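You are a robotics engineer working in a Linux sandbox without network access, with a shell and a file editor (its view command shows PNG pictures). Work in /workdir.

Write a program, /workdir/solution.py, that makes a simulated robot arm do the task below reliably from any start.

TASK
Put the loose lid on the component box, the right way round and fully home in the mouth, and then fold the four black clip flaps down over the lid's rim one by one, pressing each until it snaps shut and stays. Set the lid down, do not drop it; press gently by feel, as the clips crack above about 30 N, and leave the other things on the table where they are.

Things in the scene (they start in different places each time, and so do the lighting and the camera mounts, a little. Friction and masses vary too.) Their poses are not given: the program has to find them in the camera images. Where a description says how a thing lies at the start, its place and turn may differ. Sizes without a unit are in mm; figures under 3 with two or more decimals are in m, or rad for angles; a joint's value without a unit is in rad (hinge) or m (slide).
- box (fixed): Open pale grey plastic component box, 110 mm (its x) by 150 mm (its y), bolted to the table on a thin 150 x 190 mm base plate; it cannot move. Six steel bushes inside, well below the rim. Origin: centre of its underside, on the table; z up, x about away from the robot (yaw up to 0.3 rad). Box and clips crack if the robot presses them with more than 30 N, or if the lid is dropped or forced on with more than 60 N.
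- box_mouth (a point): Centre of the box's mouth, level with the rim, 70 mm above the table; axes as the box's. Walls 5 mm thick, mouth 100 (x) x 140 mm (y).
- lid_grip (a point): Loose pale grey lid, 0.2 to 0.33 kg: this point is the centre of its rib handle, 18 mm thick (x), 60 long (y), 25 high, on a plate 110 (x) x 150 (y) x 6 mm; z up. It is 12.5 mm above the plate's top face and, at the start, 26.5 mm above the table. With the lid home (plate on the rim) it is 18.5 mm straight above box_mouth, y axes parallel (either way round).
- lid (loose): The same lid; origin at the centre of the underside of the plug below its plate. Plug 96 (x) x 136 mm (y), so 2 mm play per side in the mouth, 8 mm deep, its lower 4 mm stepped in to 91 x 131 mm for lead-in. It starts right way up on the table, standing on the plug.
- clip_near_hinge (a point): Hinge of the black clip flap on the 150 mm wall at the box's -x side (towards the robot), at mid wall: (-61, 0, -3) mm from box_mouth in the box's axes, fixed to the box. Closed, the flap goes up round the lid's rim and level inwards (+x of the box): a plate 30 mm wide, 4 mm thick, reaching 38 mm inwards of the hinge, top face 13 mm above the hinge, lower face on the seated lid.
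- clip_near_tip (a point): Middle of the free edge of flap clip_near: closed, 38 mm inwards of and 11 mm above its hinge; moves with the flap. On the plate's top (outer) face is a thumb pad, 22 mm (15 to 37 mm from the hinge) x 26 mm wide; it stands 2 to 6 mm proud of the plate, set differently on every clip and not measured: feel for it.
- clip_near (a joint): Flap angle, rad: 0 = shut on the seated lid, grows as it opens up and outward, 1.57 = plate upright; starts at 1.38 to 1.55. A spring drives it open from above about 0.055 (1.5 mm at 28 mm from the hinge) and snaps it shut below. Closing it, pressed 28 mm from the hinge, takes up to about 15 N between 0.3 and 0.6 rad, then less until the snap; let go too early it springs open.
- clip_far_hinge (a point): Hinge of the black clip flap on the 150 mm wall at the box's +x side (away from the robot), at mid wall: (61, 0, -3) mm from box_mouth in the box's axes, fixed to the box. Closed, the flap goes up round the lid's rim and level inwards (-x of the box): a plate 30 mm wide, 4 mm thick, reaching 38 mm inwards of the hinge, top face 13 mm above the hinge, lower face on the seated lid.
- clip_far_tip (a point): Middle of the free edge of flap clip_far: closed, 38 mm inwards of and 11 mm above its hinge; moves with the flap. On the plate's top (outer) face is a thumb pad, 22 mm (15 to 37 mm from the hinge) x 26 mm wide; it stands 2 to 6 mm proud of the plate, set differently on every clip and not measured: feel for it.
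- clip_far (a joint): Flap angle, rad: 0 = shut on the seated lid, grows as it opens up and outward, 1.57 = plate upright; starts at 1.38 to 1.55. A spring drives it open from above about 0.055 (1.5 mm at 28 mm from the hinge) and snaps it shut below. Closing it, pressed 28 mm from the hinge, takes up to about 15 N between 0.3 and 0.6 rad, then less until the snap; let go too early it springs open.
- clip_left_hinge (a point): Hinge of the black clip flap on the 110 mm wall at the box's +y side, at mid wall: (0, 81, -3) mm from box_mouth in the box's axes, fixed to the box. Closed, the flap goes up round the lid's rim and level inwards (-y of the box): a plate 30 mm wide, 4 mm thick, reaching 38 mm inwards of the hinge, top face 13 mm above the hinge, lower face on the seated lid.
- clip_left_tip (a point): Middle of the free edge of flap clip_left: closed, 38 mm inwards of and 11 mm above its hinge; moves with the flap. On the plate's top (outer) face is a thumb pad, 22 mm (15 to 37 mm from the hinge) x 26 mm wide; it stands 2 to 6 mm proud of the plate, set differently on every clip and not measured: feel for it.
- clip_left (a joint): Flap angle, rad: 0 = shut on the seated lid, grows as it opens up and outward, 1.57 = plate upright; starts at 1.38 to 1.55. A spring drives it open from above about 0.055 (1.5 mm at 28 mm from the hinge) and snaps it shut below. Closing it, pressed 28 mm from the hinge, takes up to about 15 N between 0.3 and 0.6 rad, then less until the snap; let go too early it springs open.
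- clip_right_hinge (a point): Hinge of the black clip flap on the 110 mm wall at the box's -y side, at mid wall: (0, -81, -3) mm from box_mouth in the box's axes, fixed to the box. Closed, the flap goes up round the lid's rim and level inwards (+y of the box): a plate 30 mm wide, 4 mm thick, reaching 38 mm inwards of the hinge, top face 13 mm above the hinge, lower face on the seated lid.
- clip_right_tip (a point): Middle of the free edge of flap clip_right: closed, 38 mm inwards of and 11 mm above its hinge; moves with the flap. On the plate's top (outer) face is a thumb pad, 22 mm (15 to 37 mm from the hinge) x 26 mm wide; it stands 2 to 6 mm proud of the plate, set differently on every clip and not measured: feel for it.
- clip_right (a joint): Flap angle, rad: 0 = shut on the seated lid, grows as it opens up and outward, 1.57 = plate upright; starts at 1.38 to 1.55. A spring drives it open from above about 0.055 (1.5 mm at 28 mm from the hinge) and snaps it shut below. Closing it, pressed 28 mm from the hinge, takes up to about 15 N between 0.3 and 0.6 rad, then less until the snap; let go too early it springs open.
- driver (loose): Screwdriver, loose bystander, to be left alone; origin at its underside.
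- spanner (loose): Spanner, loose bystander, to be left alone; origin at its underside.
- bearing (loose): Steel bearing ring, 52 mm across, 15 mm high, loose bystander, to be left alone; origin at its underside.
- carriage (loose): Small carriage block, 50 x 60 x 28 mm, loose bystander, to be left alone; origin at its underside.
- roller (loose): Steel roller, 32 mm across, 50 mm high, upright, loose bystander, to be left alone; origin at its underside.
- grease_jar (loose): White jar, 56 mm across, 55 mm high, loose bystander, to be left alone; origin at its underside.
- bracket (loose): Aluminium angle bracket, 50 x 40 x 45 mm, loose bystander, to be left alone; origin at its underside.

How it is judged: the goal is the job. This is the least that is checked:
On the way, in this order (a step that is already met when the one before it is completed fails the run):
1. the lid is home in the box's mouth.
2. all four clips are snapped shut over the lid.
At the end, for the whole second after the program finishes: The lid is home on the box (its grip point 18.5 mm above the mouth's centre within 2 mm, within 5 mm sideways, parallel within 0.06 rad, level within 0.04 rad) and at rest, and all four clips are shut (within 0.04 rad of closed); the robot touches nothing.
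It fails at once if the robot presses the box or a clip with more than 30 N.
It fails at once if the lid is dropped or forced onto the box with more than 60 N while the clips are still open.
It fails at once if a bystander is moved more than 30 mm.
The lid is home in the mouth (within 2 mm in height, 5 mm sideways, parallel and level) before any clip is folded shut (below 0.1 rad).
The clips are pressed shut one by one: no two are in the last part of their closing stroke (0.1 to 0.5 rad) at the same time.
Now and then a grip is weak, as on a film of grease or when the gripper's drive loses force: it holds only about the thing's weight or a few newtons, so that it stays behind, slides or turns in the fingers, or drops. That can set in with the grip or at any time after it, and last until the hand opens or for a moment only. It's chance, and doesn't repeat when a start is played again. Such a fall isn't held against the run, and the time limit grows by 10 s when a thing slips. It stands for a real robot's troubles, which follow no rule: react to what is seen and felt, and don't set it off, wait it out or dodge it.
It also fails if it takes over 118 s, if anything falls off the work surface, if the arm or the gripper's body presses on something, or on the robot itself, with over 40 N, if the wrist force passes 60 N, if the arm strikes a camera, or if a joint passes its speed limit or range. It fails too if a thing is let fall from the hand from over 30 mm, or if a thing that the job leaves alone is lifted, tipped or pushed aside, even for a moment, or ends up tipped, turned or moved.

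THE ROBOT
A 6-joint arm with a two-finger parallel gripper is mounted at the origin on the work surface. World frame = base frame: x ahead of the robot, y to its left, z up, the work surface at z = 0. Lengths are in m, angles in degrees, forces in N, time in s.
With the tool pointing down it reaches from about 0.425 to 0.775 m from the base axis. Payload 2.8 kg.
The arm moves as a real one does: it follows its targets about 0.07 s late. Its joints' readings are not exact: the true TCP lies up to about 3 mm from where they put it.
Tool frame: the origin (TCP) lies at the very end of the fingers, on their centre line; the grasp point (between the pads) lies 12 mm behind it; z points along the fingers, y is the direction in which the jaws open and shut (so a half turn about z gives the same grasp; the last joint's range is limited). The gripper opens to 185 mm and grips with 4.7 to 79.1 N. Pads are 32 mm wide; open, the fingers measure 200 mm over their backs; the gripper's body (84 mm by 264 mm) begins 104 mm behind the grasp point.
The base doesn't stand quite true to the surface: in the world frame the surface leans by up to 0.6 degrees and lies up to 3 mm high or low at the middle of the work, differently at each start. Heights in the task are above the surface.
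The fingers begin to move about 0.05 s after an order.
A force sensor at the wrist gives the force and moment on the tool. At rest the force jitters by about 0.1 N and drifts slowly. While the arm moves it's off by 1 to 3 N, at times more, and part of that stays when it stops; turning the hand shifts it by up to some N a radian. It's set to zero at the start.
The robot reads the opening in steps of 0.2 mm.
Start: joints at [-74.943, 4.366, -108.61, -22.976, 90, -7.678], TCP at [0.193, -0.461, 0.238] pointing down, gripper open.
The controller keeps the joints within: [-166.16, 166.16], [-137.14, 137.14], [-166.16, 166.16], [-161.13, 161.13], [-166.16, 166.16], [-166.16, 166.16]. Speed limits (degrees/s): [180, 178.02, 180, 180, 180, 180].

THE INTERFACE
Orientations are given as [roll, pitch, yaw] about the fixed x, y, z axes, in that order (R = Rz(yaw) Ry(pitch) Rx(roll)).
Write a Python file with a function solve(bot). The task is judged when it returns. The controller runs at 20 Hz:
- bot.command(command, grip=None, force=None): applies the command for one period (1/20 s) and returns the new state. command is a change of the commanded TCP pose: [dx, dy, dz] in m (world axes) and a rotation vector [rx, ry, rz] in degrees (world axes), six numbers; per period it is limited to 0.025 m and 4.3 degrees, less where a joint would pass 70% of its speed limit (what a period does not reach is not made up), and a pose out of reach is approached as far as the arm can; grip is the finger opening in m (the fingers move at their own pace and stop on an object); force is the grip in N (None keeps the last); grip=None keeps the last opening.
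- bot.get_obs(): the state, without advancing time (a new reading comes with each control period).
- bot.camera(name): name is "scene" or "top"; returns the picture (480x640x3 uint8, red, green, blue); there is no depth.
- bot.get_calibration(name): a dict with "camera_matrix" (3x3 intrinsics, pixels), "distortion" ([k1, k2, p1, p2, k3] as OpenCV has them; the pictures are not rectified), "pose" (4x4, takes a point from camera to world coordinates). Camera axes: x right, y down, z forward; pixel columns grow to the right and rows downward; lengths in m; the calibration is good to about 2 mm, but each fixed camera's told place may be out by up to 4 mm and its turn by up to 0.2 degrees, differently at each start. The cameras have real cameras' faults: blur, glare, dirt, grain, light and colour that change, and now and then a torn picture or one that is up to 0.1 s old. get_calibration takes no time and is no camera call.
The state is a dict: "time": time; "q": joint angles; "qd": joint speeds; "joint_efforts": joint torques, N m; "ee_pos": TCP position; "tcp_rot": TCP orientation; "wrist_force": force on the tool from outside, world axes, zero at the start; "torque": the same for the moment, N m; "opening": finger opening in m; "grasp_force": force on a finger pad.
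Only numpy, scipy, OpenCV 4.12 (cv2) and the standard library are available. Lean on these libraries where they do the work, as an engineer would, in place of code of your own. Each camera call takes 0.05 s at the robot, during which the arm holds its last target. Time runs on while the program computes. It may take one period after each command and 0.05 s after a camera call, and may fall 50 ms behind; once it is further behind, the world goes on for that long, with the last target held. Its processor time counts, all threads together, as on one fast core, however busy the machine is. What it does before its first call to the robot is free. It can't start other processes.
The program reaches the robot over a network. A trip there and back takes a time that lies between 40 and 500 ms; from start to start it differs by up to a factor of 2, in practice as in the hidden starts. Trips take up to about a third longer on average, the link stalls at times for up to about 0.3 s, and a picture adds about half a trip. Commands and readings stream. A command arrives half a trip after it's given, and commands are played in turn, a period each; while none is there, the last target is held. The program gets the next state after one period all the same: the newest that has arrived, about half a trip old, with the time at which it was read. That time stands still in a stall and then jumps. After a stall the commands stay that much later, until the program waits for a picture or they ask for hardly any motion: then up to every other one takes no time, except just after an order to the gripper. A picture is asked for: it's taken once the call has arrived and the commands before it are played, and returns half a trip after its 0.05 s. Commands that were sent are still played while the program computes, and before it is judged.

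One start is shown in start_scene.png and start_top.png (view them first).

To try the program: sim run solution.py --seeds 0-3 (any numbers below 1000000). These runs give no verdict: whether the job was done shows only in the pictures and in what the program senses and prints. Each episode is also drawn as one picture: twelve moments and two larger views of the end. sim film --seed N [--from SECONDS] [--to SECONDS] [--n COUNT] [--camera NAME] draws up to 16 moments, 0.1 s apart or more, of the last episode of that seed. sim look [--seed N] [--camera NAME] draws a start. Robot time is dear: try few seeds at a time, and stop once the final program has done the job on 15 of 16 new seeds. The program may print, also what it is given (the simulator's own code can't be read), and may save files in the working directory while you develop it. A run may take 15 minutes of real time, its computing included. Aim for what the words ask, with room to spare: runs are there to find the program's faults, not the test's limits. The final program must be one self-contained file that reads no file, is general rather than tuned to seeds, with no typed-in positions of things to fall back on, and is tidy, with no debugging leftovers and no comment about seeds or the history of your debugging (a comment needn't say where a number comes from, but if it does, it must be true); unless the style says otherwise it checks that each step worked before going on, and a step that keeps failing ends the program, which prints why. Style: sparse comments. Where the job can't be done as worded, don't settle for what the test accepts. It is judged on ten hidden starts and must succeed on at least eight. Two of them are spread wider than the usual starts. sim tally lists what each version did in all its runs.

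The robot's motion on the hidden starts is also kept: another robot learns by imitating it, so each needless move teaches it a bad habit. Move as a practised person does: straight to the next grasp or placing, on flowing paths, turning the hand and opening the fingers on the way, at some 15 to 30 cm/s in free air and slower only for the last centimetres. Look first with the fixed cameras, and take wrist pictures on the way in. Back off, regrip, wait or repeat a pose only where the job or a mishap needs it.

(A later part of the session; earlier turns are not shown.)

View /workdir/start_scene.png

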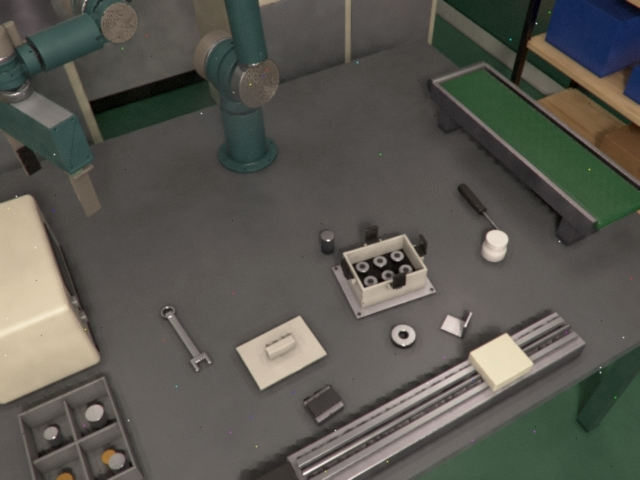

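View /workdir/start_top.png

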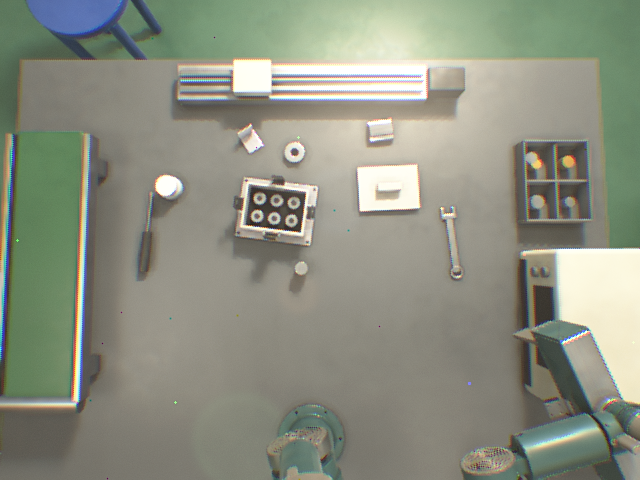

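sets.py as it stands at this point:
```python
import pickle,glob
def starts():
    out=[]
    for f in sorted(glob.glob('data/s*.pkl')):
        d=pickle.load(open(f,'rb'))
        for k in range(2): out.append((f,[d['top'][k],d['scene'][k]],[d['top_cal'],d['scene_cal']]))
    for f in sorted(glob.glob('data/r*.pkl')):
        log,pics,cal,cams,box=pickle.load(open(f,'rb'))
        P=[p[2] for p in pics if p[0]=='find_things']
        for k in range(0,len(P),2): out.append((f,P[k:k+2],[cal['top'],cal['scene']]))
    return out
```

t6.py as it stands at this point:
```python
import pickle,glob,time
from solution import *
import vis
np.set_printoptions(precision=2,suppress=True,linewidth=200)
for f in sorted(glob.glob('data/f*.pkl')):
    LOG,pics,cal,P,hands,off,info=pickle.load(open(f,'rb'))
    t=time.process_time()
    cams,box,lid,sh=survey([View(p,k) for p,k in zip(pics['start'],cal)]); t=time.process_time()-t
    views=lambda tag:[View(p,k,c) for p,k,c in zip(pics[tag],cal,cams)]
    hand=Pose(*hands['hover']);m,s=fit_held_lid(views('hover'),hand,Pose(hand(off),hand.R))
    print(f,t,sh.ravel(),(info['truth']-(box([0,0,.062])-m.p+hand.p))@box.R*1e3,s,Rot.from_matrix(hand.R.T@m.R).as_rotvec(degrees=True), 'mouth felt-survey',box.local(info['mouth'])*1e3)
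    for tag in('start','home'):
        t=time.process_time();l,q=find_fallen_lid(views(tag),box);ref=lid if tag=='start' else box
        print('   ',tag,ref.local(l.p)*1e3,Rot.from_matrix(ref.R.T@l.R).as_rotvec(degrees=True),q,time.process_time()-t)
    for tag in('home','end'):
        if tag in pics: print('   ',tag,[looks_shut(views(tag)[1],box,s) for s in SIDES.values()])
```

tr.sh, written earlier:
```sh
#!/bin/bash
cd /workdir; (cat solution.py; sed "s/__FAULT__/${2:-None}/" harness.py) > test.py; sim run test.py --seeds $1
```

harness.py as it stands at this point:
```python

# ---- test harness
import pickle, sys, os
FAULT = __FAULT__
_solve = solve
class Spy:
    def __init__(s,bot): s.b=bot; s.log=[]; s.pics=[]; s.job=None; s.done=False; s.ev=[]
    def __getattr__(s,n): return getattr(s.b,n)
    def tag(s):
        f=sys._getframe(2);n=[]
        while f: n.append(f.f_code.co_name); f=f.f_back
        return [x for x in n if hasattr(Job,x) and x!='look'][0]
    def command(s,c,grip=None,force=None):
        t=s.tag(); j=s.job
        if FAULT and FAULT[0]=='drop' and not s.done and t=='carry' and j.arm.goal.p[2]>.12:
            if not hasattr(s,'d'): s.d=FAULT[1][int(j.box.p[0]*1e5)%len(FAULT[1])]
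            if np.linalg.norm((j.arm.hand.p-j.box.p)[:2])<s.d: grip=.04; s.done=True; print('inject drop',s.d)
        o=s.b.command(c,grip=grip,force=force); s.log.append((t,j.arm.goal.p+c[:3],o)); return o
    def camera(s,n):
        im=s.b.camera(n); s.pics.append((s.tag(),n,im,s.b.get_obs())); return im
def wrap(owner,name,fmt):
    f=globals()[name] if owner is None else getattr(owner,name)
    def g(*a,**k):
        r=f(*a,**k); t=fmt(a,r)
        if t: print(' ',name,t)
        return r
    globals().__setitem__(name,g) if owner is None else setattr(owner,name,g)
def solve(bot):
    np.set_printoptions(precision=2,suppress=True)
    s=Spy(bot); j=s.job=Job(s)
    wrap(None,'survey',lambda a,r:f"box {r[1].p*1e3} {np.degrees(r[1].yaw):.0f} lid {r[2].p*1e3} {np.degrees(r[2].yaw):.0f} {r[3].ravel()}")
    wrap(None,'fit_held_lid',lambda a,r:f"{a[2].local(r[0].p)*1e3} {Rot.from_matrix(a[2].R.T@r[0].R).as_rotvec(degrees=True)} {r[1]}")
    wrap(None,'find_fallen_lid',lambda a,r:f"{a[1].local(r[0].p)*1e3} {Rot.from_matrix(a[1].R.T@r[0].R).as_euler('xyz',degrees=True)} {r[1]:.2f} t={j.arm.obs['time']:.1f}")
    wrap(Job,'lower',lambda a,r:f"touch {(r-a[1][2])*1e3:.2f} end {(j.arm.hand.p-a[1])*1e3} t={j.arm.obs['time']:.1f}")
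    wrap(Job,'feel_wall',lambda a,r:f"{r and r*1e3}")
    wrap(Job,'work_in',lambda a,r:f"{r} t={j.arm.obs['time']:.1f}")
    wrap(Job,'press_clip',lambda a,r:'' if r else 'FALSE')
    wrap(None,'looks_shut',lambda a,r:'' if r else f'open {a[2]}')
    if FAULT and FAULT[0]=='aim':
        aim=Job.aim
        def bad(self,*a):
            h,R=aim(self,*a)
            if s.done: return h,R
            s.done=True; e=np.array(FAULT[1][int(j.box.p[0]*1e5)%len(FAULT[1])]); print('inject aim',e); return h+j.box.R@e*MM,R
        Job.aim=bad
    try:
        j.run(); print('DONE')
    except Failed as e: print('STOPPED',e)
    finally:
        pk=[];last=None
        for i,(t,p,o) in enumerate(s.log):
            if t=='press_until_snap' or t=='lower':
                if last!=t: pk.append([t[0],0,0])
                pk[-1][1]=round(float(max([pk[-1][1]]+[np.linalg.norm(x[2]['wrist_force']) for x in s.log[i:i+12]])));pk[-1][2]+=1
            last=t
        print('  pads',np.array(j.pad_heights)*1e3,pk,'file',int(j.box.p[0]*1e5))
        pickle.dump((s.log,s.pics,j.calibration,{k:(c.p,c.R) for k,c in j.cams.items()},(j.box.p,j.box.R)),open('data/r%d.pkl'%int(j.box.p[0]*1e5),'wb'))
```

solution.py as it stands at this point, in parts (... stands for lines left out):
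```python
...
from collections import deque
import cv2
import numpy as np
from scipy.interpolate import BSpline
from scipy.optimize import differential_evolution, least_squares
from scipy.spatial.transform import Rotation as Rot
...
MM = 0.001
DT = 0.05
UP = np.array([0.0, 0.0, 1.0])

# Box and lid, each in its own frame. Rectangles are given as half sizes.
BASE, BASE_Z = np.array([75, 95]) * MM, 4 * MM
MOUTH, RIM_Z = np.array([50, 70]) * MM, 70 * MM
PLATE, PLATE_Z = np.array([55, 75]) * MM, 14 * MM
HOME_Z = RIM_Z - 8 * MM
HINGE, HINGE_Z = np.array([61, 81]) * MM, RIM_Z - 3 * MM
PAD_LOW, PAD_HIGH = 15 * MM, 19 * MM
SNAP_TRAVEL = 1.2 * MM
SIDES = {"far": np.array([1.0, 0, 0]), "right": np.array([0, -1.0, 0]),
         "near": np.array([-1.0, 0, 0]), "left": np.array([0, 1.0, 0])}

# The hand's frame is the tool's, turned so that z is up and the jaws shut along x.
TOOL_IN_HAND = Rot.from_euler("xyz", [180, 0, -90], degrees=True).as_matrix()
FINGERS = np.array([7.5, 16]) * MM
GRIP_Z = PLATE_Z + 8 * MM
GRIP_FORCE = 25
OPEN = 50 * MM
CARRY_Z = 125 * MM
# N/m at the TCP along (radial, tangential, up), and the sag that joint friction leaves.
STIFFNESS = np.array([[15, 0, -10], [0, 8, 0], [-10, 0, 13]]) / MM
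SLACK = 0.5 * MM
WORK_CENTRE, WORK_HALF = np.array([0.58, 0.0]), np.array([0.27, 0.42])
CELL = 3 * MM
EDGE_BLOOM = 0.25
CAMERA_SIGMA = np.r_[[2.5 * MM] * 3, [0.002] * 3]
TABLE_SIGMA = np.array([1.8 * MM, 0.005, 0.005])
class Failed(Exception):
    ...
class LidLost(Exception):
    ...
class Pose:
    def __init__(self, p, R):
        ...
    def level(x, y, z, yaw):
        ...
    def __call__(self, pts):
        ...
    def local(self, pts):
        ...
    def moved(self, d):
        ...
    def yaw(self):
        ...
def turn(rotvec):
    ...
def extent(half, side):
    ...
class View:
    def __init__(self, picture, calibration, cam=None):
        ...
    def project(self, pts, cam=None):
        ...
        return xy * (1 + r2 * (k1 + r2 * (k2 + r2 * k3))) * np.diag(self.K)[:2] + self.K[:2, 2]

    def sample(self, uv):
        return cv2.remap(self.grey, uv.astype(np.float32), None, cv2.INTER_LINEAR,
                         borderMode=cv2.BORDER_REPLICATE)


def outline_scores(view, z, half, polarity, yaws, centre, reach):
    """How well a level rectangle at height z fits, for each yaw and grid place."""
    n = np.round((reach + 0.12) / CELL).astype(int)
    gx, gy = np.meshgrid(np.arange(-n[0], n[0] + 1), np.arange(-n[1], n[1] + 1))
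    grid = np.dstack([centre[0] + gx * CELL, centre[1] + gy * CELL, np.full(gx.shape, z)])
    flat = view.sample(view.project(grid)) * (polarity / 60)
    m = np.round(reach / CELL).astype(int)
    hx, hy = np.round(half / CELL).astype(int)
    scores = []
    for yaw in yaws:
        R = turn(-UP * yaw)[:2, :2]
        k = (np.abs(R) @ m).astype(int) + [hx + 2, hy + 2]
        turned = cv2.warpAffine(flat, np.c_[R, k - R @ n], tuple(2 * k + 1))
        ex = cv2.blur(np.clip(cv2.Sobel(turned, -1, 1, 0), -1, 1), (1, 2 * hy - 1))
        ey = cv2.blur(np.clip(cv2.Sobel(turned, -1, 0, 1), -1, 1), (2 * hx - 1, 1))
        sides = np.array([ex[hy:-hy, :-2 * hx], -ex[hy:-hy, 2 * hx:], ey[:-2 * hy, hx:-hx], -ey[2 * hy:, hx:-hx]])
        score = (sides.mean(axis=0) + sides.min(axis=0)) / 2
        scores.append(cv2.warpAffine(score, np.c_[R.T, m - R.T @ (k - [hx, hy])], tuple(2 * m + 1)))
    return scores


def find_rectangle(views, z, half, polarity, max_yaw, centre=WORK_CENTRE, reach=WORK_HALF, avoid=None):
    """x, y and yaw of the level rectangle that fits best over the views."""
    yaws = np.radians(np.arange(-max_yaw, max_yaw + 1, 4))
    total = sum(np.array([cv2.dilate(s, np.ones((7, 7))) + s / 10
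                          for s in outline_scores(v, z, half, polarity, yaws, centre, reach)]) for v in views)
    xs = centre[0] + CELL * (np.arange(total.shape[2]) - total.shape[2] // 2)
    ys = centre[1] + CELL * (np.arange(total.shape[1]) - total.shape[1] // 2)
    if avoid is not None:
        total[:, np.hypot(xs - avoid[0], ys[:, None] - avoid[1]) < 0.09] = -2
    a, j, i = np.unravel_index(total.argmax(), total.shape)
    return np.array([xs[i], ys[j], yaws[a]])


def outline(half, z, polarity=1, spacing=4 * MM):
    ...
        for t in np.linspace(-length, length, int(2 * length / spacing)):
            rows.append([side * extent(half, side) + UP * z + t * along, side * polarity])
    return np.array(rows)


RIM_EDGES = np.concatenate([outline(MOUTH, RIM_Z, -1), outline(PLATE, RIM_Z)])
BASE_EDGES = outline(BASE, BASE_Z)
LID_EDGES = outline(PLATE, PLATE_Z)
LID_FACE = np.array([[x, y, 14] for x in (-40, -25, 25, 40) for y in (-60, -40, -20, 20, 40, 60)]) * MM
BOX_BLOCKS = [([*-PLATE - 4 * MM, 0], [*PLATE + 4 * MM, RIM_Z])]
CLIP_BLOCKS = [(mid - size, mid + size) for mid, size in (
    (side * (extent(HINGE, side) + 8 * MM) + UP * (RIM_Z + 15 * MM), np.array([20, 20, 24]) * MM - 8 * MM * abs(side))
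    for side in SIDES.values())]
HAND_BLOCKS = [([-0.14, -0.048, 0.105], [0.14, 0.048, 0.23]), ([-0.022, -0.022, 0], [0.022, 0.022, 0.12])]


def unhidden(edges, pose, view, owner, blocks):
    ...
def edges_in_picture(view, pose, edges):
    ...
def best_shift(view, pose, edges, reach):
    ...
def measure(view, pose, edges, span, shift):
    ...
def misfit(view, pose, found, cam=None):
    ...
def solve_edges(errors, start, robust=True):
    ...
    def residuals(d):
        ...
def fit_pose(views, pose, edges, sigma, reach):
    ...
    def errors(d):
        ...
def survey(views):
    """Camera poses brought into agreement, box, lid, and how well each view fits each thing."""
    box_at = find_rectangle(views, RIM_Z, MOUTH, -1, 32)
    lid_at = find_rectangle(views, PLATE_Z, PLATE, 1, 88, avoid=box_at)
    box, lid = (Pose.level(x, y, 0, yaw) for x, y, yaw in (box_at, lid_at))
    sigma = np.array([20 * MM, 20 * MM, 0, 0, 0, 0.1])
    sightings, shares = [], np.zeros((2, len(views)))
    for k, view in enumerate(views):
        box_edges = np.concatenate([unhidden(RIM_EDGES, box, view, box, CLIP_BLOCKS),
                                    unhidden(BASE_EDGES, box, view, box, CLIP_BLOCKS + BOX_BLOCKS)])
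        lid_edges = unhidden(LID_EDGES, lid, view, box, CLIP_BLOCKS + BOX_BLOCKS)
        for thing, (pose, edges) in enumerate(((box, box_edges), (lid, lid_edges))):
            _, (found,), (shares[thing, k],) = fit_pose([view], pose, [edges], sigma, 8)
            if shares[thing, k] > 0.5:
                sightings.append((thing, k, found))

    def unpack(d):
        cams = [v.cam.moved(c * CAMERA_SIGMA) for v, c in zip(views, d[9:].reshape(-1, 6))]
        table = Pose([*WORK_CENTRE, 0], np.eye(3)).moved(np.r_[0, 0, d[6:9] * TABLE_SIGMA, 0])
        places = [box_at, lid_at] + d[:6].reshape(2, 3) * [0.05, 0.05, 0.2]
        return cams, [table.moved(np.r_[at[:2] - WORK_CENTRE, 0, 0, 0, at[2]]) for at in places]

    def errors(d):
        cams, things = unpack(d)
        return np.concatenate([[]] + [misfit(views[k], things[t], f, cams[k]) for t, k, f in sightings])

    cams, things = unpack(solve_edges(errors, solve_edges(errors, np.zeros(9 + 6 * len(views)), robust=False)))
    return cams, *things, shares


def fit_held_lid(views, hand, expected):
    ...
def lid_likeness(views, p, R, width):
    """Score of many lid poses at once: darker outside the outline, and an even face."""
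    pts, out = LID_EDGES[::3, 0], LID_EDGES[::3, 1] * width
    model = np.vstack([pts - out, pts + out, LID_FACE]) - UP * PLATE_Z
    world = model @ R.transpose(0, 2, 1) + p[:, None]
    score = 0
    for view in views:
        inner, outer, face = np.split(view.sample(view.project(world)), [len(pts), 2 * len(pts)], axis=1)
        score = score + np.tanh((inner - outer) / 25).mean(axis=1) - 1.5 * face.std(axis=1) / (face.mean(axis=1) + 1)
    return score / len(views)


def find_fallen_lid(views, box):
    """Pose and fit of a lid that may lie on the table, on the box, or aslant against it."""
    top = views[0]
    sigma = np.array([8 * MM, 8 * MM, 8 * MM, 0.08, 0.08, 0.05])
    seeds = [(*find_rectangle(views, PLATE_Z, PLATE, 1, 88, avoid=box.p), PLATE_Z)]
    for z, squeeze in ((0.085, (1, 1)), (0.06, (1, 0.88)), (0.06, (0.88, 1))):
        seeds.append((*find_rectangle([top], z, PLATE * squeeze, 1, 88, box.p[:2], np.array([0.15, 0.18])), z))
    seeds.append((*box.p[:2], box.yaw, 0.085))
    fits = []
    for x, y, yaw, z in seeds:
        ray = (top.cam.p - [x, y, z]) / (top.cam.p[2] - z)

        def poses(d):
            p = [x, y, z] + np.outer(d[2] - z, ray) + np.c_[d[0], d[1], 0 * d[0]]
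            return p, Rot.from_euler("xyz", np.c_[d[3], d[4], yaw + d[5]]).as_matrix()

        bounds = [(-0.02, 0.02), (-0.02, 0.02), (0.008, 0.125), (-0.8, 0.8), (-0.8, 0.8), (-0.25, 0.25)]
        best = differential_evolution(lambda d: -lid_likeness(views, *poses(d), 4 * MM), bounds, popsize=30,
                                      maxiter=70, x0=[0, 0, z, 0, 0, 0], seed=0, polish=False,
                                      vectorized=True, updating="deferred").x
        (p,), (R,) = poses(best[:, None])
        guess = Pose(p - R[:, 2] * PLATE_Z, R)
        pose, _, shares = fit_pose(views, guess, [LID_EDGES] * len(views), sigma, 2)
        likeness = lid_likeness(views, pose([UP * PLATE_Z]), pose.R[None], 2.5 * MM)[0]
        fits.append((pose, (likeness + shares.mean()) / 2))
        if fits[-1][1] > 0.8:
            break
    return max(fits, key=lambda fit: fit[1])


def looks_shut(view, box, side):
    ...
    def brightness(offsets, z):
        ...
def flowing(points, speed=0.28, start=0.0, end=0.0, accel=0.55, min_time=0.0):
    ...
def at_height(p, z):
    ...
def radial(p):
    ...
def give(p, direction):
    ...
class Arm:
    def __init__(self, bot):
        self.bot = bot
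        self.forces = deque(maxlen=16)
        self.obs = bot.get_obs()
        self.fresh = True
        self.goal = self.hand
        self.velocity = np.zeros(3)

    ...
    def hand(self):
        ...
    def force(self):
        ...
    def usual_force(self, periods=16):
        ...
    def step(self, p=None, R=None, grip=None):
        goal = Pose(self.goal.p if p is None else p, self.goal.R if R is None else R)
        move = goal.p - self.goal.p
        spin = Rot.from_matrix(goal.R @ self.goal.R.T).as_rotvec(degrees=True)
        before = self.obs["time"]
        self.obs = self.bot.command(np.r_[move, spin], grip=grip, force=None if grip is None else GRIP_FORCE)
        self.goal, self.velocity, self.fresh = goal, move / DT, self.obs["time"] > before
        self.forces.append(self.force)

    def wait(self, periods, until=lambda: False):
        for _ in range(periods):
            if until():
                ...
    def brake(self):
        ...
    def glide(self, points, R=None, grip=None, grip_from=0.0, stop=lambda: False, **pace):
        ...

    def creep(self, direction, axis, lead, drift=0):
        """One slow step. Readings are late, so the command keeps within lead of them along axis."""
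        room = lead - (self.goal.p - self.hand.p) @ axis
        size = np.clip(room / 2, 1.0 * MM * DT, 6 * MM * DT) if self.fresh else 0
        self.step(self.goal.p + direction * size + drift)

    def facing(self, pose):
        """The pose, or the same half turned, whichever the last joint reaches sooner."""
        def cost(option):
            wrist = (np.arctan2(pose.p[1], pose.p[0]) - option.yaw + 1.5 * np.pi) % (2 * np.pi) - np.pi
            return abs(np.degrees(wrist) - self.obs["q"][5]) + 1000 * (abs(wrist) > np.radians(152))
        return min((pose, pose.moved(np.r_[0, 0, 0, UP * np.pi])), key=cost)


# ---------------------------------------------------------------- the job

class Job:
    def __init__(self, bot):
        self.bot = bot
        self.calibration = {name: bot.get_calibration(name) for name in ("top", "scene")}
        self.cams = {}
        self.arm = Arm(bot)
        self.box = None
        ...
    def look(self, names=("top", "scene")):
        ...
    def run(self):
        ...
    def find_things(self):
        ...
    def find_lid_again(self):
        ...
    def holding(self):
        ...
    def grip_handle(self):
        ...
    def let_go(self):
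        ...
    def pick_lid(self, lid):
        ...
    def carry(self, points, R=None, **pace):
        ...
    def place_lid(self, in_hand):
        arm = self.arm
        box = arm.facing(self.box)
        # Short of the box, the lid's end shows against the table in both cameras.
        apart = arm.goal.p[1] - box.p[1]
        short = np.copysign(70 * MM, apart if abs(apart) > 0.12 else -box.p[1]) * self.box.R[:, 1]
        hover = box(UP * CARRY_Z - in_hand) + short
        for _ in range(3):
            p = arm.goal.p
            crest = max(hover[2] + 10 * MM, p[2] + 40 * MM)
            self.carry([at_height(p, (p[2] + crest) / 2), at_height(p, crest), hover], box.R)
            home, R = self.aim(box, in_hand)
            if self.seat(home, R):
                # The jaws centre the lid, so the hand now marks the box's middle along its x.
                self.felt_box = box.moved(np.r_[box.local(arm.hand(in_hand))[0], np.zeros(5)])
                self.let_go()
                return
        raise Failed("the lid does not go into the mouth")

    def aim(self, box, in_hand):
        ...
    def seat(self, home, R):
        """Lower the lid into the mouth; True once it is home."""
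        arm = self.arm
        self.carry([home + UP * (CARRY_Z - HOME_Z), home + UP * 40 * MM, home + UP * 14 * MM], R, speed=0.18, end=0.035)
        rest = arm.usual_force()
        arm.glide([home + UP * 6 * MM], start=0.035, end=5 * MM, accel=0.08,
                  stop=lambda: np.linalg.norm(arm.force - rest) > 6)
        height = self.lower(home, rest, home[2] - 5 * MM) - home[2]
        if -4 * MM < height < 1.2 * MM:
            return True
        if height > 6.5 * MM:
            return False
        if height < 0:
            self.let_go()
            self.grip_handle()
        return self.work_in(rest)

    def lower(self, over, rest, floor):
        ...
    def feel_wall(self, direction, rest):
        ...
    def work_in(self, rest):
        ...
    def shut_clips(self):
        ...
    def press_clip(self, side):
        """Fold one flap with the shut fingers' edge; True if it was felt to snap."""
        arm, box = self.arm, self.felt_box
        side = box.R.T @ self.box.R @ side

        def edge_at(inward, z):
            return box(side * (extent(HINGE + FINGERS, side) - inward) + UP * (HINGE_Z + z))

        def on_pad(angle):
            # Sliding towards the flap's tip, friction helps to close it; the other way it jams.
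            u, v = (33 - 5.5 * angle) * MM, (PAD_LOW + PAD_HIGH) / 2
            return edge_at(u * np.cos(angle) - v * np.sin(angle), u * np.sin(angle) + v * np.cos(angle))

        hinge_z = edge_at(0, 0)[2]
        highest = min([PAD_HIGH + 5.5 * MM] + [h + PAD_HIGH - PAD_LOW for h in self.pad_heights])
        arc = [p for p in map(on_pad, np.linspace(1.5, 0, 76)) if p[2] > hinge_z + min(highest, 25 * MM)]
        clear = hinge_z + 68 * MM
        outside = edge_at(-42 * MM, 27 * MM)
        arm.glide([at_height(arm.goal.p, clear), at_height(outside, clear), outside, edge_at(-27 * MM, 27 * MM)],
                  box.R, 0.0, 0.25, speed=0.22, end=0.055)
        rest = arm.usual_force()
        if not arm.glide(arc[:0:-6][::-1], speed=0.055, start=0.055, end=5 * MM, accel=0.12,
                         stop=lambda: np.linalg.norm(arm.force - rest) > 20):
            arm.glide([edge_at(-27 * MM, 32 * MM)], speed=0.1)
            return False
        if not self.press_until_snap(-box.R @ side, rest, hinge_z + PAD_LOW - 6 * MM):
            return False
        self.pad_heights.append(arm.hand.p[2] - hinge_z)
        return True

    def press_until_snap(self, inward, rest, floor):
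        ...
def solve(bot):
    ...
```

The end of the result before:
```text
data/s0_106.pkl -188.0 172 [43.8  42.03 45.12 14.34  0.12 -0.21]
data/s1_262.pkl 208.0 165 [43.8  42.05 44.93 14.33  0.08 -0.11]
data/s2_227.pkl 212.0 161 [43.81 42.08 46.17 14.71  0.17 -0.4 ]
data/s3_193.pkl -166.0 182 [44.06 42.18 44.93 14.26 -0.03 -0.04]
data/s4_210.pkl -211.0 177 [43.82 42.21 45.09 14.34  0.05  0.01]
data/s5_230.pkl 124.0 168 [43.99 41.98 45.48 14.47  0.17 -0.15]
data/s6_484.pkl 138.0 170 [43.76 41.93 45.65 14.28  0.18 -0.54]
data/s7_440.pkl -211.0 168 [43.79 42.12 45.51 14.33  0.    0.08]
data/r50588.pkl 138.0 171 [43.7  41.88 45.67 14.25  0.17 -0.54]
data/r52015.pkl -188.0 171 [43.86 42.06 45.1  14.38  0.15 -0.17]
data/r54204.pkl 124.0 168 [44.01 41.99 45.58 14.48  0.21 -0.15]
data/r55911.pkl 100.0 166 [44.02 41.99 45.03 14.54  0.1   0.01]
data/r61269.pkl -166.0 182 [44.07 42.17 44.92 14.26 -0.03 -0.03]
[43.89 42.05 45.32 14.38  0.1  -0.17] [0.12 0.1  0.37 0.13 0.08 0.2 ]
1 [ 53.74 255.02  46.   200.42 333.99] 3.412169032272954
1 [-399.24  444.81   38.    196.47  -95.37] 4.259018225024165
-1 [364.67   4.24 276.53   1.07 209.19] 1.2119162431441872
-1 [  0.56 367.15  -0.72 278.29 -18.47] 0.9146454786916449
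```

```bash
cd /workdir; python3 - <<'E'
s=open('solution.py').read()
def rep(a,b):
    global s
    assert a in s,a
    s=s.replace(a,b)
rep('''HOME_Z = RIM_Z''','''BUSHES, BUSH_RADIUS = np.array([[x, y, 45] for x in (-22, 22) for y in (-42, 0, 42)]) * MM, 14.3 * MM
HOME_Z = RIM_Z''')
rep('def outline_scores(view, z, half, polarity, yaws, centre, reach):','def outline_scores(view, half, z, polarity, yaws, centre, reach):')
rep('''def find_rectangle(views, z, half, polarity, max_yaw, centre=WORK_CENTRE, reach=WORK_HALF, avoid=None):
    """x, y and yaw of the level rectangle that fits best over the views."""''','''def find_outlines(views, outlines, max_yaw, centre=WORK_CENTRE, reach=WORK_HALF, avoid=None):
    """x, y and yaw at which the concentric level rectangles fit best over the views."""''')
rep('''    total = sum(np.array([cv2.dilate(s, np.ones((7, 7))) + s / 10
                          for s in outline_scores(v, z, half, polarity, yaws, centre, reach)]) for v in views)
''','''    total = 0
    for view in views:
        scores = sum(outline_scores(view, *shape, yaws, centre, reach) for shape in outlines)
        total = total + np.array([cv2.dilate(s, np.ones((7, 7))) + s / 10 for s in scores])
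''')
rep("    return scores\n","    return np.array(scores)\n")
rep("] = -2\n","] = -np.inf\n")
rep("find_rectangle(views, RIM_Z, MOUTH, -1, 32)","find_outlines(views, [(MOUTH, RIM_Z, -1), (BASE, BASE_Z, 1)], 28)")
rep("find_rectangle(views, PLATE_Z, PLATE, 1, 88,","find_outlines(views, [(PLATE, PLATE_Z, 1)], 88,")
rep("find_rectangle([top], z, PLATE * squeeze, 1, 88,","find_outlines([top], [(PLATE * squeeze, z, 1)], 88,")
rep("LID_EDGES = outline(","""BUSH_EDGES = np.array([[bush + BUSH_RADIUS * out, out] for bush in BUSHES
                       for out in (turn(UP * a)[0] for a in np.arange(20) * np.pi / 10)])
LID_EDGES = outline(""")
rep("CLIP_BLOCKS = [","""WALL_BLOCKS = [(np.minimum(a, b), np.maximum(a, b)) for a, b in (
    (np.r_[np.where(side[:2], side[:2] * (MOUTH - 3 * MM), -PLATE), 0],
     np.r_[np.where(side[:2], side[:2] * PLATE, PLATE), RIM_Z + MM]) for side in SIDES.values())]
CLIP_BLOCKS = [""")
rep("""                                    unhidden(BASE_EDGES""","""                                    unhidden(BUSH_EDGES, box, view, box, CLIP_BLOCKS + WALL_BLOCKS),
                                    unhidden(BASE_EDGES""")
a=s.index('    def facing');b=s.index('# ---------------------------------------------------------------- the job')
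s=s[:a]+'''    def facing(self, pose):
        """The pose or the same half turned: the lesser turn that the last joint's range allows."""
        swing = np.arctan2(pose.p[1], pose.p[0]) - np.arctan2(self.hand.p[1], self.hand.p[0])

        def cost(option):
            spin = (option.yaw - self.hand.yaw + np.pi) % (2 * np.pi) - np.pi
            return abs(spin) + 10 * (abs(self.obs["q"][5] + np.degrees(swing - spin)) > 157)

        return min((pose, pose.moved(np.r_[0, 0, 0, UP * np.pi])), key=cost)


'''+s[b:]
rep('''        self.forces.append(self.force)
''','''        self.forces.append(self.force)
        self.trail.append(goal.p)
        if self.fresh and np.linalg.norm(np.array(self.trail) - self.hand.p, axis=1).min() > 35 * MM:
            raise Failed("the arm does not follow its path")
''')
rep("        self.velocity = np.zeros(3)\n","        self.trail = deque([self.goal.p], maxlen=60)\n        self.velocity = np.zeros(3)\n")
rep("GRIP_Z = PLATE_Z + 8 * MM","DROOP = 2.5 * MM  # the fingertips meet things about this much higher than the cameras put them\nGRIP_Z = PLATE_Z + DROOP + 6 * MM")
rep("PAD_HIGH + 5.5 * MM]","PAD_HIGH + 4 * MM]")
rep("min(highest, 25 * MM)","highest")
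rep("arm.hand(in_hand))[0], np.zeros(5)])","arm.hand(in_hand))[0], 0, DROOP, 0, 0, 0])")
open('solution.py','w').write(s)
E
cat > t9.py <<'E'
from solution import *
from sets import *
import time
np.set_printoptions(precision=2,suppress=True,linewidth=200)
rng=np.random.default_rng(0)
for f,P,C in starts():
    t=time.process_time();cams,box,lid,sh=survey([View(p,c) for p,c in zip(P,C)]);t=time.process_time()-t
    P2=[np.clip(P[0]*1.35+20+rng.normal(0,6,P[0].shape),0,255).astype('u1'),np.clip(P[1]*.6+rng.normal(0,7,P[0].shape),0,255).astype('u1')]
    _,b2,l2,sh2=survey([View(p,c) for p,c in zip(P2,C)])
    print(f[5:],box.p*1e3,lid.p*1e3,sh.ravel(),'%.2f'%t,'| degraded',(b2.p-box.p)*1e3,(l2.p-lid.p)*1e3,sh2.ravel())
E
python3 t9.py; python3 t6.py | grep mouth
```

```text
s0_106.pkl [ 520.18 -187.74   -2.62] [455.12 223.92  -2.35] [0.93 0.99 1.   1.  ] 0.84 | degraded [-0.06 -0.43  0.79] [ 0.34 -1.38  1.8 ] [0.77 0.97 1.   1.  ]
s0_106.pkl [ 520.22 -187.71   -2.62] [455.15 223.97  -2.4 ] [0.94 0.99 1.   1.  ] 0.77 | degraded [-0.22 -0.29  0.7 ] [ 0.12 -1.26  1.84] [0.79 0.98 1.   1.  ]
s1_262.pkl [544.58 207.72   0.06] [ 630.61 -163.06   -2.53] [0.89 0.99 1.   1.  ] 0.75 | degraded [0.06 0.13 0.12] [0.25 0.15 0.84] [0.81 0.98 1.   1.  ]
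s1_262.pkl [544.56 207.84   0.01] [ 630.54 -163.02   -2.64] [0.89 0.99 1.   1.  ] 0.74 | degraded [0.14 0.13 0.19] [0.16 0.21 0.79] [0.79 0.98 1.   1.  ]
s2_227.pkl [538.88 211.65   2.42] [ 458.23 -160.5    -0.39] [0.84 0.89 1.   1.  ] 0.69 | degraded [0.01 0.48 0.12] [0.17 0.58 1.05] [0.69 0.88 0.99 1.  ]
s2_227.pkl [538.75 211.75   2.28] [ 458.08 -160.49   -0.62] [0.84 0.89 1.   1.  ] 0.69 | degraded [0.24 0.17 0.57] [0.36 0.38 1.29] [0.71 0.87 1.   1.  ]
s3_193.pkl [ 612.73 -165.9    -3.59] [463.76 274.49  -1.84] [0.92 0.94 1.   1.  ] 0.71 | degraded [-0.24 -0.26  1.22] [ 0.19 -1.47  2.25] [0.72 0.93 0.94 1.  ]
s3_193.pkl [ 612.76 -165.89   -3.62] [463.76 274.55  -1.91] [0.92 0.94 1.   1.  ] 0.65 | degraded [-0.16 -0.33  1.18] [ 0.33 -1.54  2.35] [0.73 0.92 0.97 1.  ]
s4_210.pkl [ 514.82 -211.12   -0.52] [669.5  128.56  -1.53] [0.84 0.91 1.   1.  ] 0.65 | degraded [ 0.21 -0.07  0.89] [ 0.09 -0.54  0.97] [0.78 0.9  1.   0.98]
s4_210.pkl [ 514.74 -211.1    -0.61] [669.44 128.67  -1.6 ] [0.84 0.91 1.   1.  ] 0.74 | degraded [ 0.21 -0.08  0.75] [ 0.18 -0.51  0.94] [0.79 0.89 1.   0.97]
s5_230.pkl [542.07 123.75  -0.36] [553.57 -90.23  -1.3 ] [0.89 0.99 1.   1.  ] 0.69 | degraded [ 0.09 -0.25  0.74] [ 0.16 -0.03  0.73] [0.82 0.97 1.   1.  ]
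s5_230.pkl [542.06 123.73  -0.29] [553.57 -90.23  -1.25] [0.9  0.99 1.   1.  ] 0.68 | degraded [ 0.19 -0.32  0.88] [ 0.23 -0.12  0.93] [0.79 0.97 1.   1.  ]
s6_484.pkl [506.   137.33  -0.42] [614.11 -39.99  -2.41] [0.85 0.98 1.   1.  ] 0.78 | degraded [0.   0.18 1.07] [0.05 0.07 1.33] [0.65 0.97 1.   1.  ]
s6_484.pkl [506.02 137.34  -0.42] [614.12 -40.    -2.39] [0.84 0.98 1.   1.  ] 0.74 | degraded [-0.03  0.19  0.98] [0.1  0.15 1.34] [0.66 0.97 1.   1.  ]
s7_440.pkl [ 478.74 -210.5    -1.86] [571.2   85.66  -0.64] [0.91 1.   1.   1.  ] 0.74 | degraded [-0.21  0.16  0.8 ] [-0.22 -0.08  1.09] [0.72 0.98 0.91 1.  ]
s7_440.pkl [ 478.69 -210.47   -1.93] [571.18  85.74  -0.73] [0.93 1.   1.   1.  ] 0.70 | degraded [ 0.1  -0.03  0.89] [ 0.02 -0.35  1.18] [0.73 0.97 0.92 1.  ]
r45508.pkl [ 455.44 -237.34   -0.23] [491.51 205.66   0.46] [0.68 1.   0.98 1.  ] 0.73 | degraded [-5.62  2.05 -0.65] [-5.8   3.66 -1.39] [0.35 0.98 0.25 1.  ]
r47880.pkl [ 478.77 -210.52   -1.83] [571.22  85.59  -0.59] [0.92 1.   1.   1.  ] 0.77 | degraded [0.13 0.04 0.89] [ 0.18 -0.17  1.  ] [0.73 0.97 0.93 1.  ]
r50588.pkl [506.03 137.36  -0.46] [614.13 -39.97  -2.41] [0.85 0.98 1.   1.  ] 0.74 | degraded [-0.18  0.25  1.11] [-0.02  0.23  1.38] [0.66 0.97 1.   1.  ]
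r51481.pkl [ 514.83 -211.08   -0.45] [669.45 128.62  -1.5 ] [0.85 0.91 1.   1.  ] 0.70 | degraded [ 0.34 -0.13  0.79] [ 0.25 -0.58  0.95] [0.77 0.89 1.   0.99]
r52015.pkl [ 520.19 -187.68   -2.7 ] [455.06 224.11  -2.57] [0.94 0.99 1.   1.  ] 0.72 | degraded [-0.18 -0.36  0.69] [ 0.27 -1.34  1.88] [0.78 0.97 1.   1.  ]
r53857.pkl [538.69 211.83   2.17] [ 457.99 -160.52   -0.71] [0.84 0.92 1.   1.  ] 0.74 | degraded [0.31 0.11 0.72] [0.44 0.31 1.33] [0.72 0.9  1.   1.  ]
r54204.pkl [542.04 123.78  -0.38] [553.61 -90.22  -1.29] [0.89 0.99 1.   1.  ] 0.72 | degraded [ 0.23 -0.36  0.71] [ 0.28 -0.05  0.81] [0.8  0.97 1.   1.  ]
r54452.pkl [544.54 207.87  -0.09] [ 630.58 -163.04   -2.72] [0.88 0.99 1.   1.  ] 0.65 | degraded [ 0.19 -0.12  0.28] [0.16 0.12 0.65] [0.83 0.99 1.   1.  ]
r55911.pkl [559.1  100.44  -2.3 ] [ 586.72 -118.54   -2.62] [0.89 0.99 1.   1.  ] 0.69 | degraded [ 0.19 -0.05  0.1 ] [0.17 0.03 0.16] [0.87 0.97 1.   1.  ]
r55911.pkl [559.08 100.41  -2.24] [ 586.68 -118.55   -2.62] [0.89 0.99 1.   1.  ] 0.71 | degraded [ 0.23 -0.03  0.11] [0.29 0.05 0.3 ] [0.88 0.97 1.   1.  ]
r55911.pkl [559.14 100.39  -2.19] [ 586.72 -118.56   -2.58] [0.89 0.99 1.   1.  ] 0.64 | degraded [ 0.14 -0.01  0.11] [0.12 0.05 0.17] [0.87 0.94 1.   1.  ]
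r59648.pkl [596.62 123.57  -0.67] [ 659.17 -112.76   -2.55] [0.83 0.97 1.   1.  ] 0.64 | degraded [-0.03 -0.13  0.9 ] [-0.    0.05  0.74] [0.73 0.96 1.   1.  ]
r61269.pkl [ 612.74 -165.88   -3.59] [463.76 274.51  -1.83] [0.92 0.93 1.   1.  ] 0.84 | degraded [-0.29 -0.25  1.31] [ 0.15 -1.32  2.4 ] [0.73 0.93 0.94 1.  ]
r61599.pkl [587.55 178.48  -0.97] [ 552.32 -228.28   -1.  ] [0.69 0.97 1.   1.  ] 0.72 | degraded [ 52.45 -22.48   0.21] [-0.71 -1.3  -0.51] [0.1  0.32 0.   1.  ]
r61599.pkl [587.37 178.5   -1.65] [ 552.29 -228.49   -1.6 ] [0.8  0.97 0.97 1.  ] 0.78 | degraded [-1.8   0.11 -0.12] [-1.48 -0.35 -0.14] [0.22 0.94 0.19 1.  ]
r61599.pkl [587.31 178.61  -1.92] [ 552.18 -228.5    -1.91] [0.83 0.97 0.96 1.  ] 0.70 | degraded [ 28.69 -13.61   1.17] [ 0.12 -1.16  0.62] [0.21 0.32 0.37 1.  ]
data/f520.pkl 0.7665844830000001 [0.94 0.99 1.   1.  ] [-0.36  0.08 -2.15] [0.97 0.87] [-0.06  0.04  0.22] mouth felt-survey [ 2.05 -1.66 70.08]
data/f538.pkl 0.736361488 [0.84 0.92 1.   1.  ] [-0.37  0.39  0.17] [1.   0.88] [ 0.54 -0.04  0.09] mouth felt-survey [ 2.95  0.   69.76]
data/f544.pkl 0.7396631009999997 [0.88 0.99 1.   1.  ] [ 0.52 -0.08 -0.26] [1. 1.] [ 0.42 -0.02  0.15] mouth felt-survey [ 1.55  0.58 69.89]
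data/f612.pkl 0.6699391439999989 [0.92 0.93 1.   1.  ] [-0.64  1.   -1.77] [0.8  0.97] [ 0.37 -0.04  0.18] mouth felt-survey [ 1.25 -0.99 71.22]
```

```bash
cd /workdir; python3 - <<'E'
s=open('solution.py').read()
def rep(a,b):
    global s
    assert a in s,a
    s=s.replace(a,b)
rep('''            _, (found,), (shares[thing, k],) = fit_pose([view], pose, [edges], sigma, 8)
            if shares[thing, k] > 0.5:
                sightings.append((thing, k, found))
''','''            for reach in (8, 28):
                _, (found,), (shares[thing, k],) = fit_pose([view], pose, [edges], sigma, reach)
                if shares[thing, k] > 0.55:
                    sightings.append((thing, k, found))
                    break
''')
rep("-4 * MM < height < 1.2 * MM","-4.5 * MM < height < 1.5 * MM")
rep("home[2] - 5 * MM) - home[2]","home[2] - 5.5 * MM) - home[2]")
rep("    sigma = np.array([20 * MM, 20 * MM, 0, 0, 0, 0.1])","    sigma = np.array([50 * MM, 50 * MM, 0, 0, 0, 0.1])")
open('solution.py','w').write(s)
h=open('harness.py').read()
h=h.replace("int(j.box.p[0]*1e5)%len(FAULT[1])","pick()")
h=h.replace("class Spy:","""def pick():
    n=0
    while True:
        try: os.close(os.open('data/lock%d'%n,os.O_CREAT|os.O_EXCL)); return n%len(FAULT[1])
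        except FileExistsError: n+=1
class Spy:""")
open('harness.py','w').write(h)
E
sed -i 's/^cd \/workdir;/cd \/workdir; rm -f data\/lock*;/' tr.sh
python3 t9.py | tail -3; ./tr.sh 9-11 "('aim',[(3.2,0,0),(0,-3.4,0),(-6,3,0)])" | grep -v drawn;  ./tr.sh 12-15 "('drop',[.2,.16,.09,.03])"
```

```text
r61599.pkl [587.55 178.48  -0.97] [ 552.32 -228.29   -1.  ] [0.69 0.97 1.   1.  ] 0.64 | degraded [-2.14 -0.02 -0.77] [-1.83 -0.63 -0.9 ] [0.19 0.95 0.03 1.  ]
r61599.pkl [587.37 178.5   -1.65] [ 552.28 -228.49   -1.6 ] [0.79 0.97 0.97 1.  ] 0.64 | degraded [-1.8   0.11 -0.12] [-1.46 -0.34 -0.14] [0.33 0.94 0.19 1.  ]
r61599.pkl [587.29 178.61  -1.93] [ 552.16 -228.5    -1.91] [0.83 0.97 0.96 1.  ] 0.66 | degraded [-1.98  0.07  0.11] [-1.47 -0.33  0.06] [0.4  0.93 0.37 1.  ]
seed 9: ran (49.84 s, 0.57 s of it while the program computed)
  peaks (forces smoothed over 0.04 s; joint_speed as a share of its limit): {'wrist_N': 18.84, 'joint_speed': 0.31}
  printed:
      survey box [ 455.46 -237.33   -0.21] 9 lid [491.52 205.66   0.46] 29 [0.69 1.   0.99 1.  ]
      fit_held_lid [-1.48  2.39 -7.12] [ 0.45  0.04 -0.1 ] [0.63 1.  ]
    inject aim [ 0.  -3.4  0. ]
      lower touch 0.54 end [0.26 0.18 0.28] t=13.8
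      looks_shut open [1. 0. 0.]
      looks_shut open [1. 0. 0.]
    DONE
      pads [21.44 19.71 17.78 15.98 18.78] [['l', 20, 49], ['p', 13, 90], ['p', 6, 30], ['p', 6, 51], ['p', 9, 140], ['p', 9, 21]] file 45545
seed 10: ran (59.14 s, 0.66 s of it while the program computed)
  peaks (forces smoothed over 0.04 s; joint_speed as a share of its limit): {'wrist_N': 15.17, 'joint_speed': 0.31}
  printed:
      survey box [596.63 123.57  -0.67] -12 lid [ 659.18 -112.76   -2.56] 33 [0.83 0.97 1.   1.  ]
      fit_held_lid [-1.21  1.18 -1.12] [-0.21 -0.03 -0.04] [1.   0.74]
    inject aim [3.2 0.  0. ]
      lower touch 3.96 end [ 0.84 -0.51  3.5 ] t=10.7
      feel_wall 563.0893026186785
      feel_wall -554.605113652942
      feel_wall None
      feel_wall -241.68669052633368
      work_in False t=21.4
      fit_held_lid [-1.16  2.43 -2.58] [-0.1  -0.04 -0.04] [1.   0.62]
      lower touch 1.66 end [ 0.77 -0.45  1.21] t=26.9
      feel_wall 563.0326722036128
      feel_wall -554.4268204551784
      feel_wall 248.94971564037752
      feel_wall -240.19755899676827
      lower touch -3.27 end [ 0.12  0.65 -3.95] t=38.9
      work_in True t=38.9
    DONE
      pads [20.2  19.17 20.45 16.04] [['l', 9, 29], ['l', 4, 39], ['l', 4, 37], ['p', 5, 20], ['p', 5, 29], ['p', 5, 26], ['p', 7, 46]] file 59663
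seed 11: ran (43.8 s, 0.8 s of it while the program computed)
  peaks (forces smoothed over 0.04 s; joint_speed as a share of its limit): {'wrist_N': 6.61, 'joint_speed': 0.42}
  printed:
      survey box [587.55 178.48  -0.97] -16 lid [ 552.32 -228.29   -1.  ] -38 [0.69 0.97 1.   1.  ]
    the lid slipped out of the fingers; looking for the lid
      find_fallen_lid [  66.66 -396.84   -0.55] [  0.02  -0.98 -19.66] 0.94 t=8.0
      fit_held_lid [-6.69 -1.12 -3.16] [-4.77  0.01  0.09] [0.77 0.96]
    inject aim [-6  3  0]
      lower touch 9.65 end [ 1.05 -0.18  8.01] t=16.5
      fit_held_lid [-6.93  0.98  0.56] [-0.23  0.    0.07] [0.98 1.  ]
      lower touch 1.08 end [ 0.81 -0.51  0.48] t=22.6
    DONE
      pads [13.23 15.11 14.12 15.92] [['l', 5, 8], ['l', 7, 47], ['p', 5, 47], ['p', 5, 23], ['p', 5, 33], ['p', 6, 22]] file 58755
3 run
seed 12: ran (42.33 s, 1.44 s of it while the program computed)
  peaks (forces smoothed over 0.04 s; joint_speed as a share of its limit): {'wrist_N': 12.48, 'joint_speed': 0.33}
  printed:
      survey box [ 520.44 -106.13   -1.83] -11 lid [453.06 304.99  -3.4 ] 15 [0.9  0.88 1.   1.  ]
      fit_held_lid [-3.51 -0.78 -3.29] [-0.    0.02  0.11] [1.   0.79]
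    inject drop 0.03
    the lid slipped out of the fingers; looking for the lid
      find_fallen_lid [ 3.13 -0.5  63.08] [-0.   -0.69  0.11] 0.67 t=12.8
      fit_held_lid [-3.62 -0.05 -3.96] [0.09 0.03 0.1 ] [0.97 0.85]
      lower touch -1.62 end [ 0.86  0.05 -1.64] t=22.5
    DONE
      pads [19.68 21.56 18.4  18.56] [['l', 11, 50], ['p', 6, 21], ['p', 6, 21], ['p', 6, 39], ['p', 7, 31]] file 52043
seed 13: ran (41.59 s, 1.72 s of it while the program computed)
  peaks (forces smoothed over 0.04 s; joint_speed as a share of its limit): {'wrist_N': 11.9, 'joint_speed': 0.62}
  printed:
      survey box [518.09 119.42  -0.21] 13 lid [ 521.22 -206.22   -1.59] 11 [0.91 1.   1.   1.  ]
    inject drop 0.16
    the lid slipped out of the fingers; looking for the lid
      find_fallen_lid [ -8.46 -17.38  62.9 ] [-32.31  23.78 -17.63] 0.48 t=10.1
      fit_held_lid [-2.15  3.8  -3.04] [-0.04  0.02  0.15] [0.9  0.93]
      lower touch -1.74 end [ 0.48  0.81 -2.27] t=20.8
    DONE
      pads [16.72 16.47 17.84 18.22] [['l', 12, 62], ['p', 6, 36], ['p', 5, 33], ['p', 4, 30], ['p', 7, 24]] file 51809
seed 14: ran (47.23 s, 1.12 s of it while the program computed)
  peaks (forces smoothed over 0.04 s; joint_speed as a share of its limit): {'wrist_N': 10.79, 'joint_speed': 0.38}
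  printed:
      survey box [615.23 -78.22  -0.7 ] 13 lid [453.28  85.22  -1.49] -11 [0.85 1.   1.   1.  ]
      fit_held_lid [-4.18  2.68 -4.5 ] [0.25 0.04 0.23] [0.72 1.  ]
    inject drop 0.09
    the lid slipped out of the fingers; looking for the lid
      find_fallen_lid [-0.11 10.8  66.21] [ 4.17 -0.1  -1.39] 0.86 t=11.6
      fit_held_lid [-3.05 -0.65 -3.24] [ 0.15 -0.04  0.25] [0.8  0.94]
      lower touch 1.08 end [ 0.33  0.22 -1.34] t=22.1
    DONE
      pads [17.77 18.11 18.78 19.01] [['l', 9, 64], ['p', 6, 34], ['p', 6, 36], ['p', 5, 34], ['p', 11, 101]] file 61522
seed 15: ran (41.88 s, 1.52 s of it while the program computed)
  peaks (forces smoothed over 0.04 s; joint_speed as a share of its limit): {'wrist_N': 11.87, 'joint_speed': 0.28}
  printed:
      survey box [533.27 277.42  -1.16] -16 lid [ 560.62 -224.33   -4.93] 4 [0.93 0.92 1.   1.  ]
    inject drop 0.2
    the lid slipped out of the fingers; looking for the lid
      find_fallen_lid [ -0.9  -22.46  78.12] [-12.21   0.97   0.67] 0.71 t=10.9
      fit_held_lid [-3.6   0.16 -2.24] [-1.    0.05 -0.06] [0.83 0.95]
      lower touch -1.58 end [ 0.3   0.81 -2.25] t=21.2
    DONE
      pads [16.   17.99 18.37 16.79] [['l', 12, 60], ['p', 6, 43], ['p', 6, 24], ['p', 5, 24], ['p', 6, 30]] file 53326
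seed 12 drawn, picture: /workdir/pics/film_34_12.png
seed 13 drawn, picture: /workdir/pics/film_34_13.png
seed 14 drawn, picture: /workdir/pics/film_34_14.png
seed 15 drawn, picture: /workdir/pics/film_34_15.png
4 run
```

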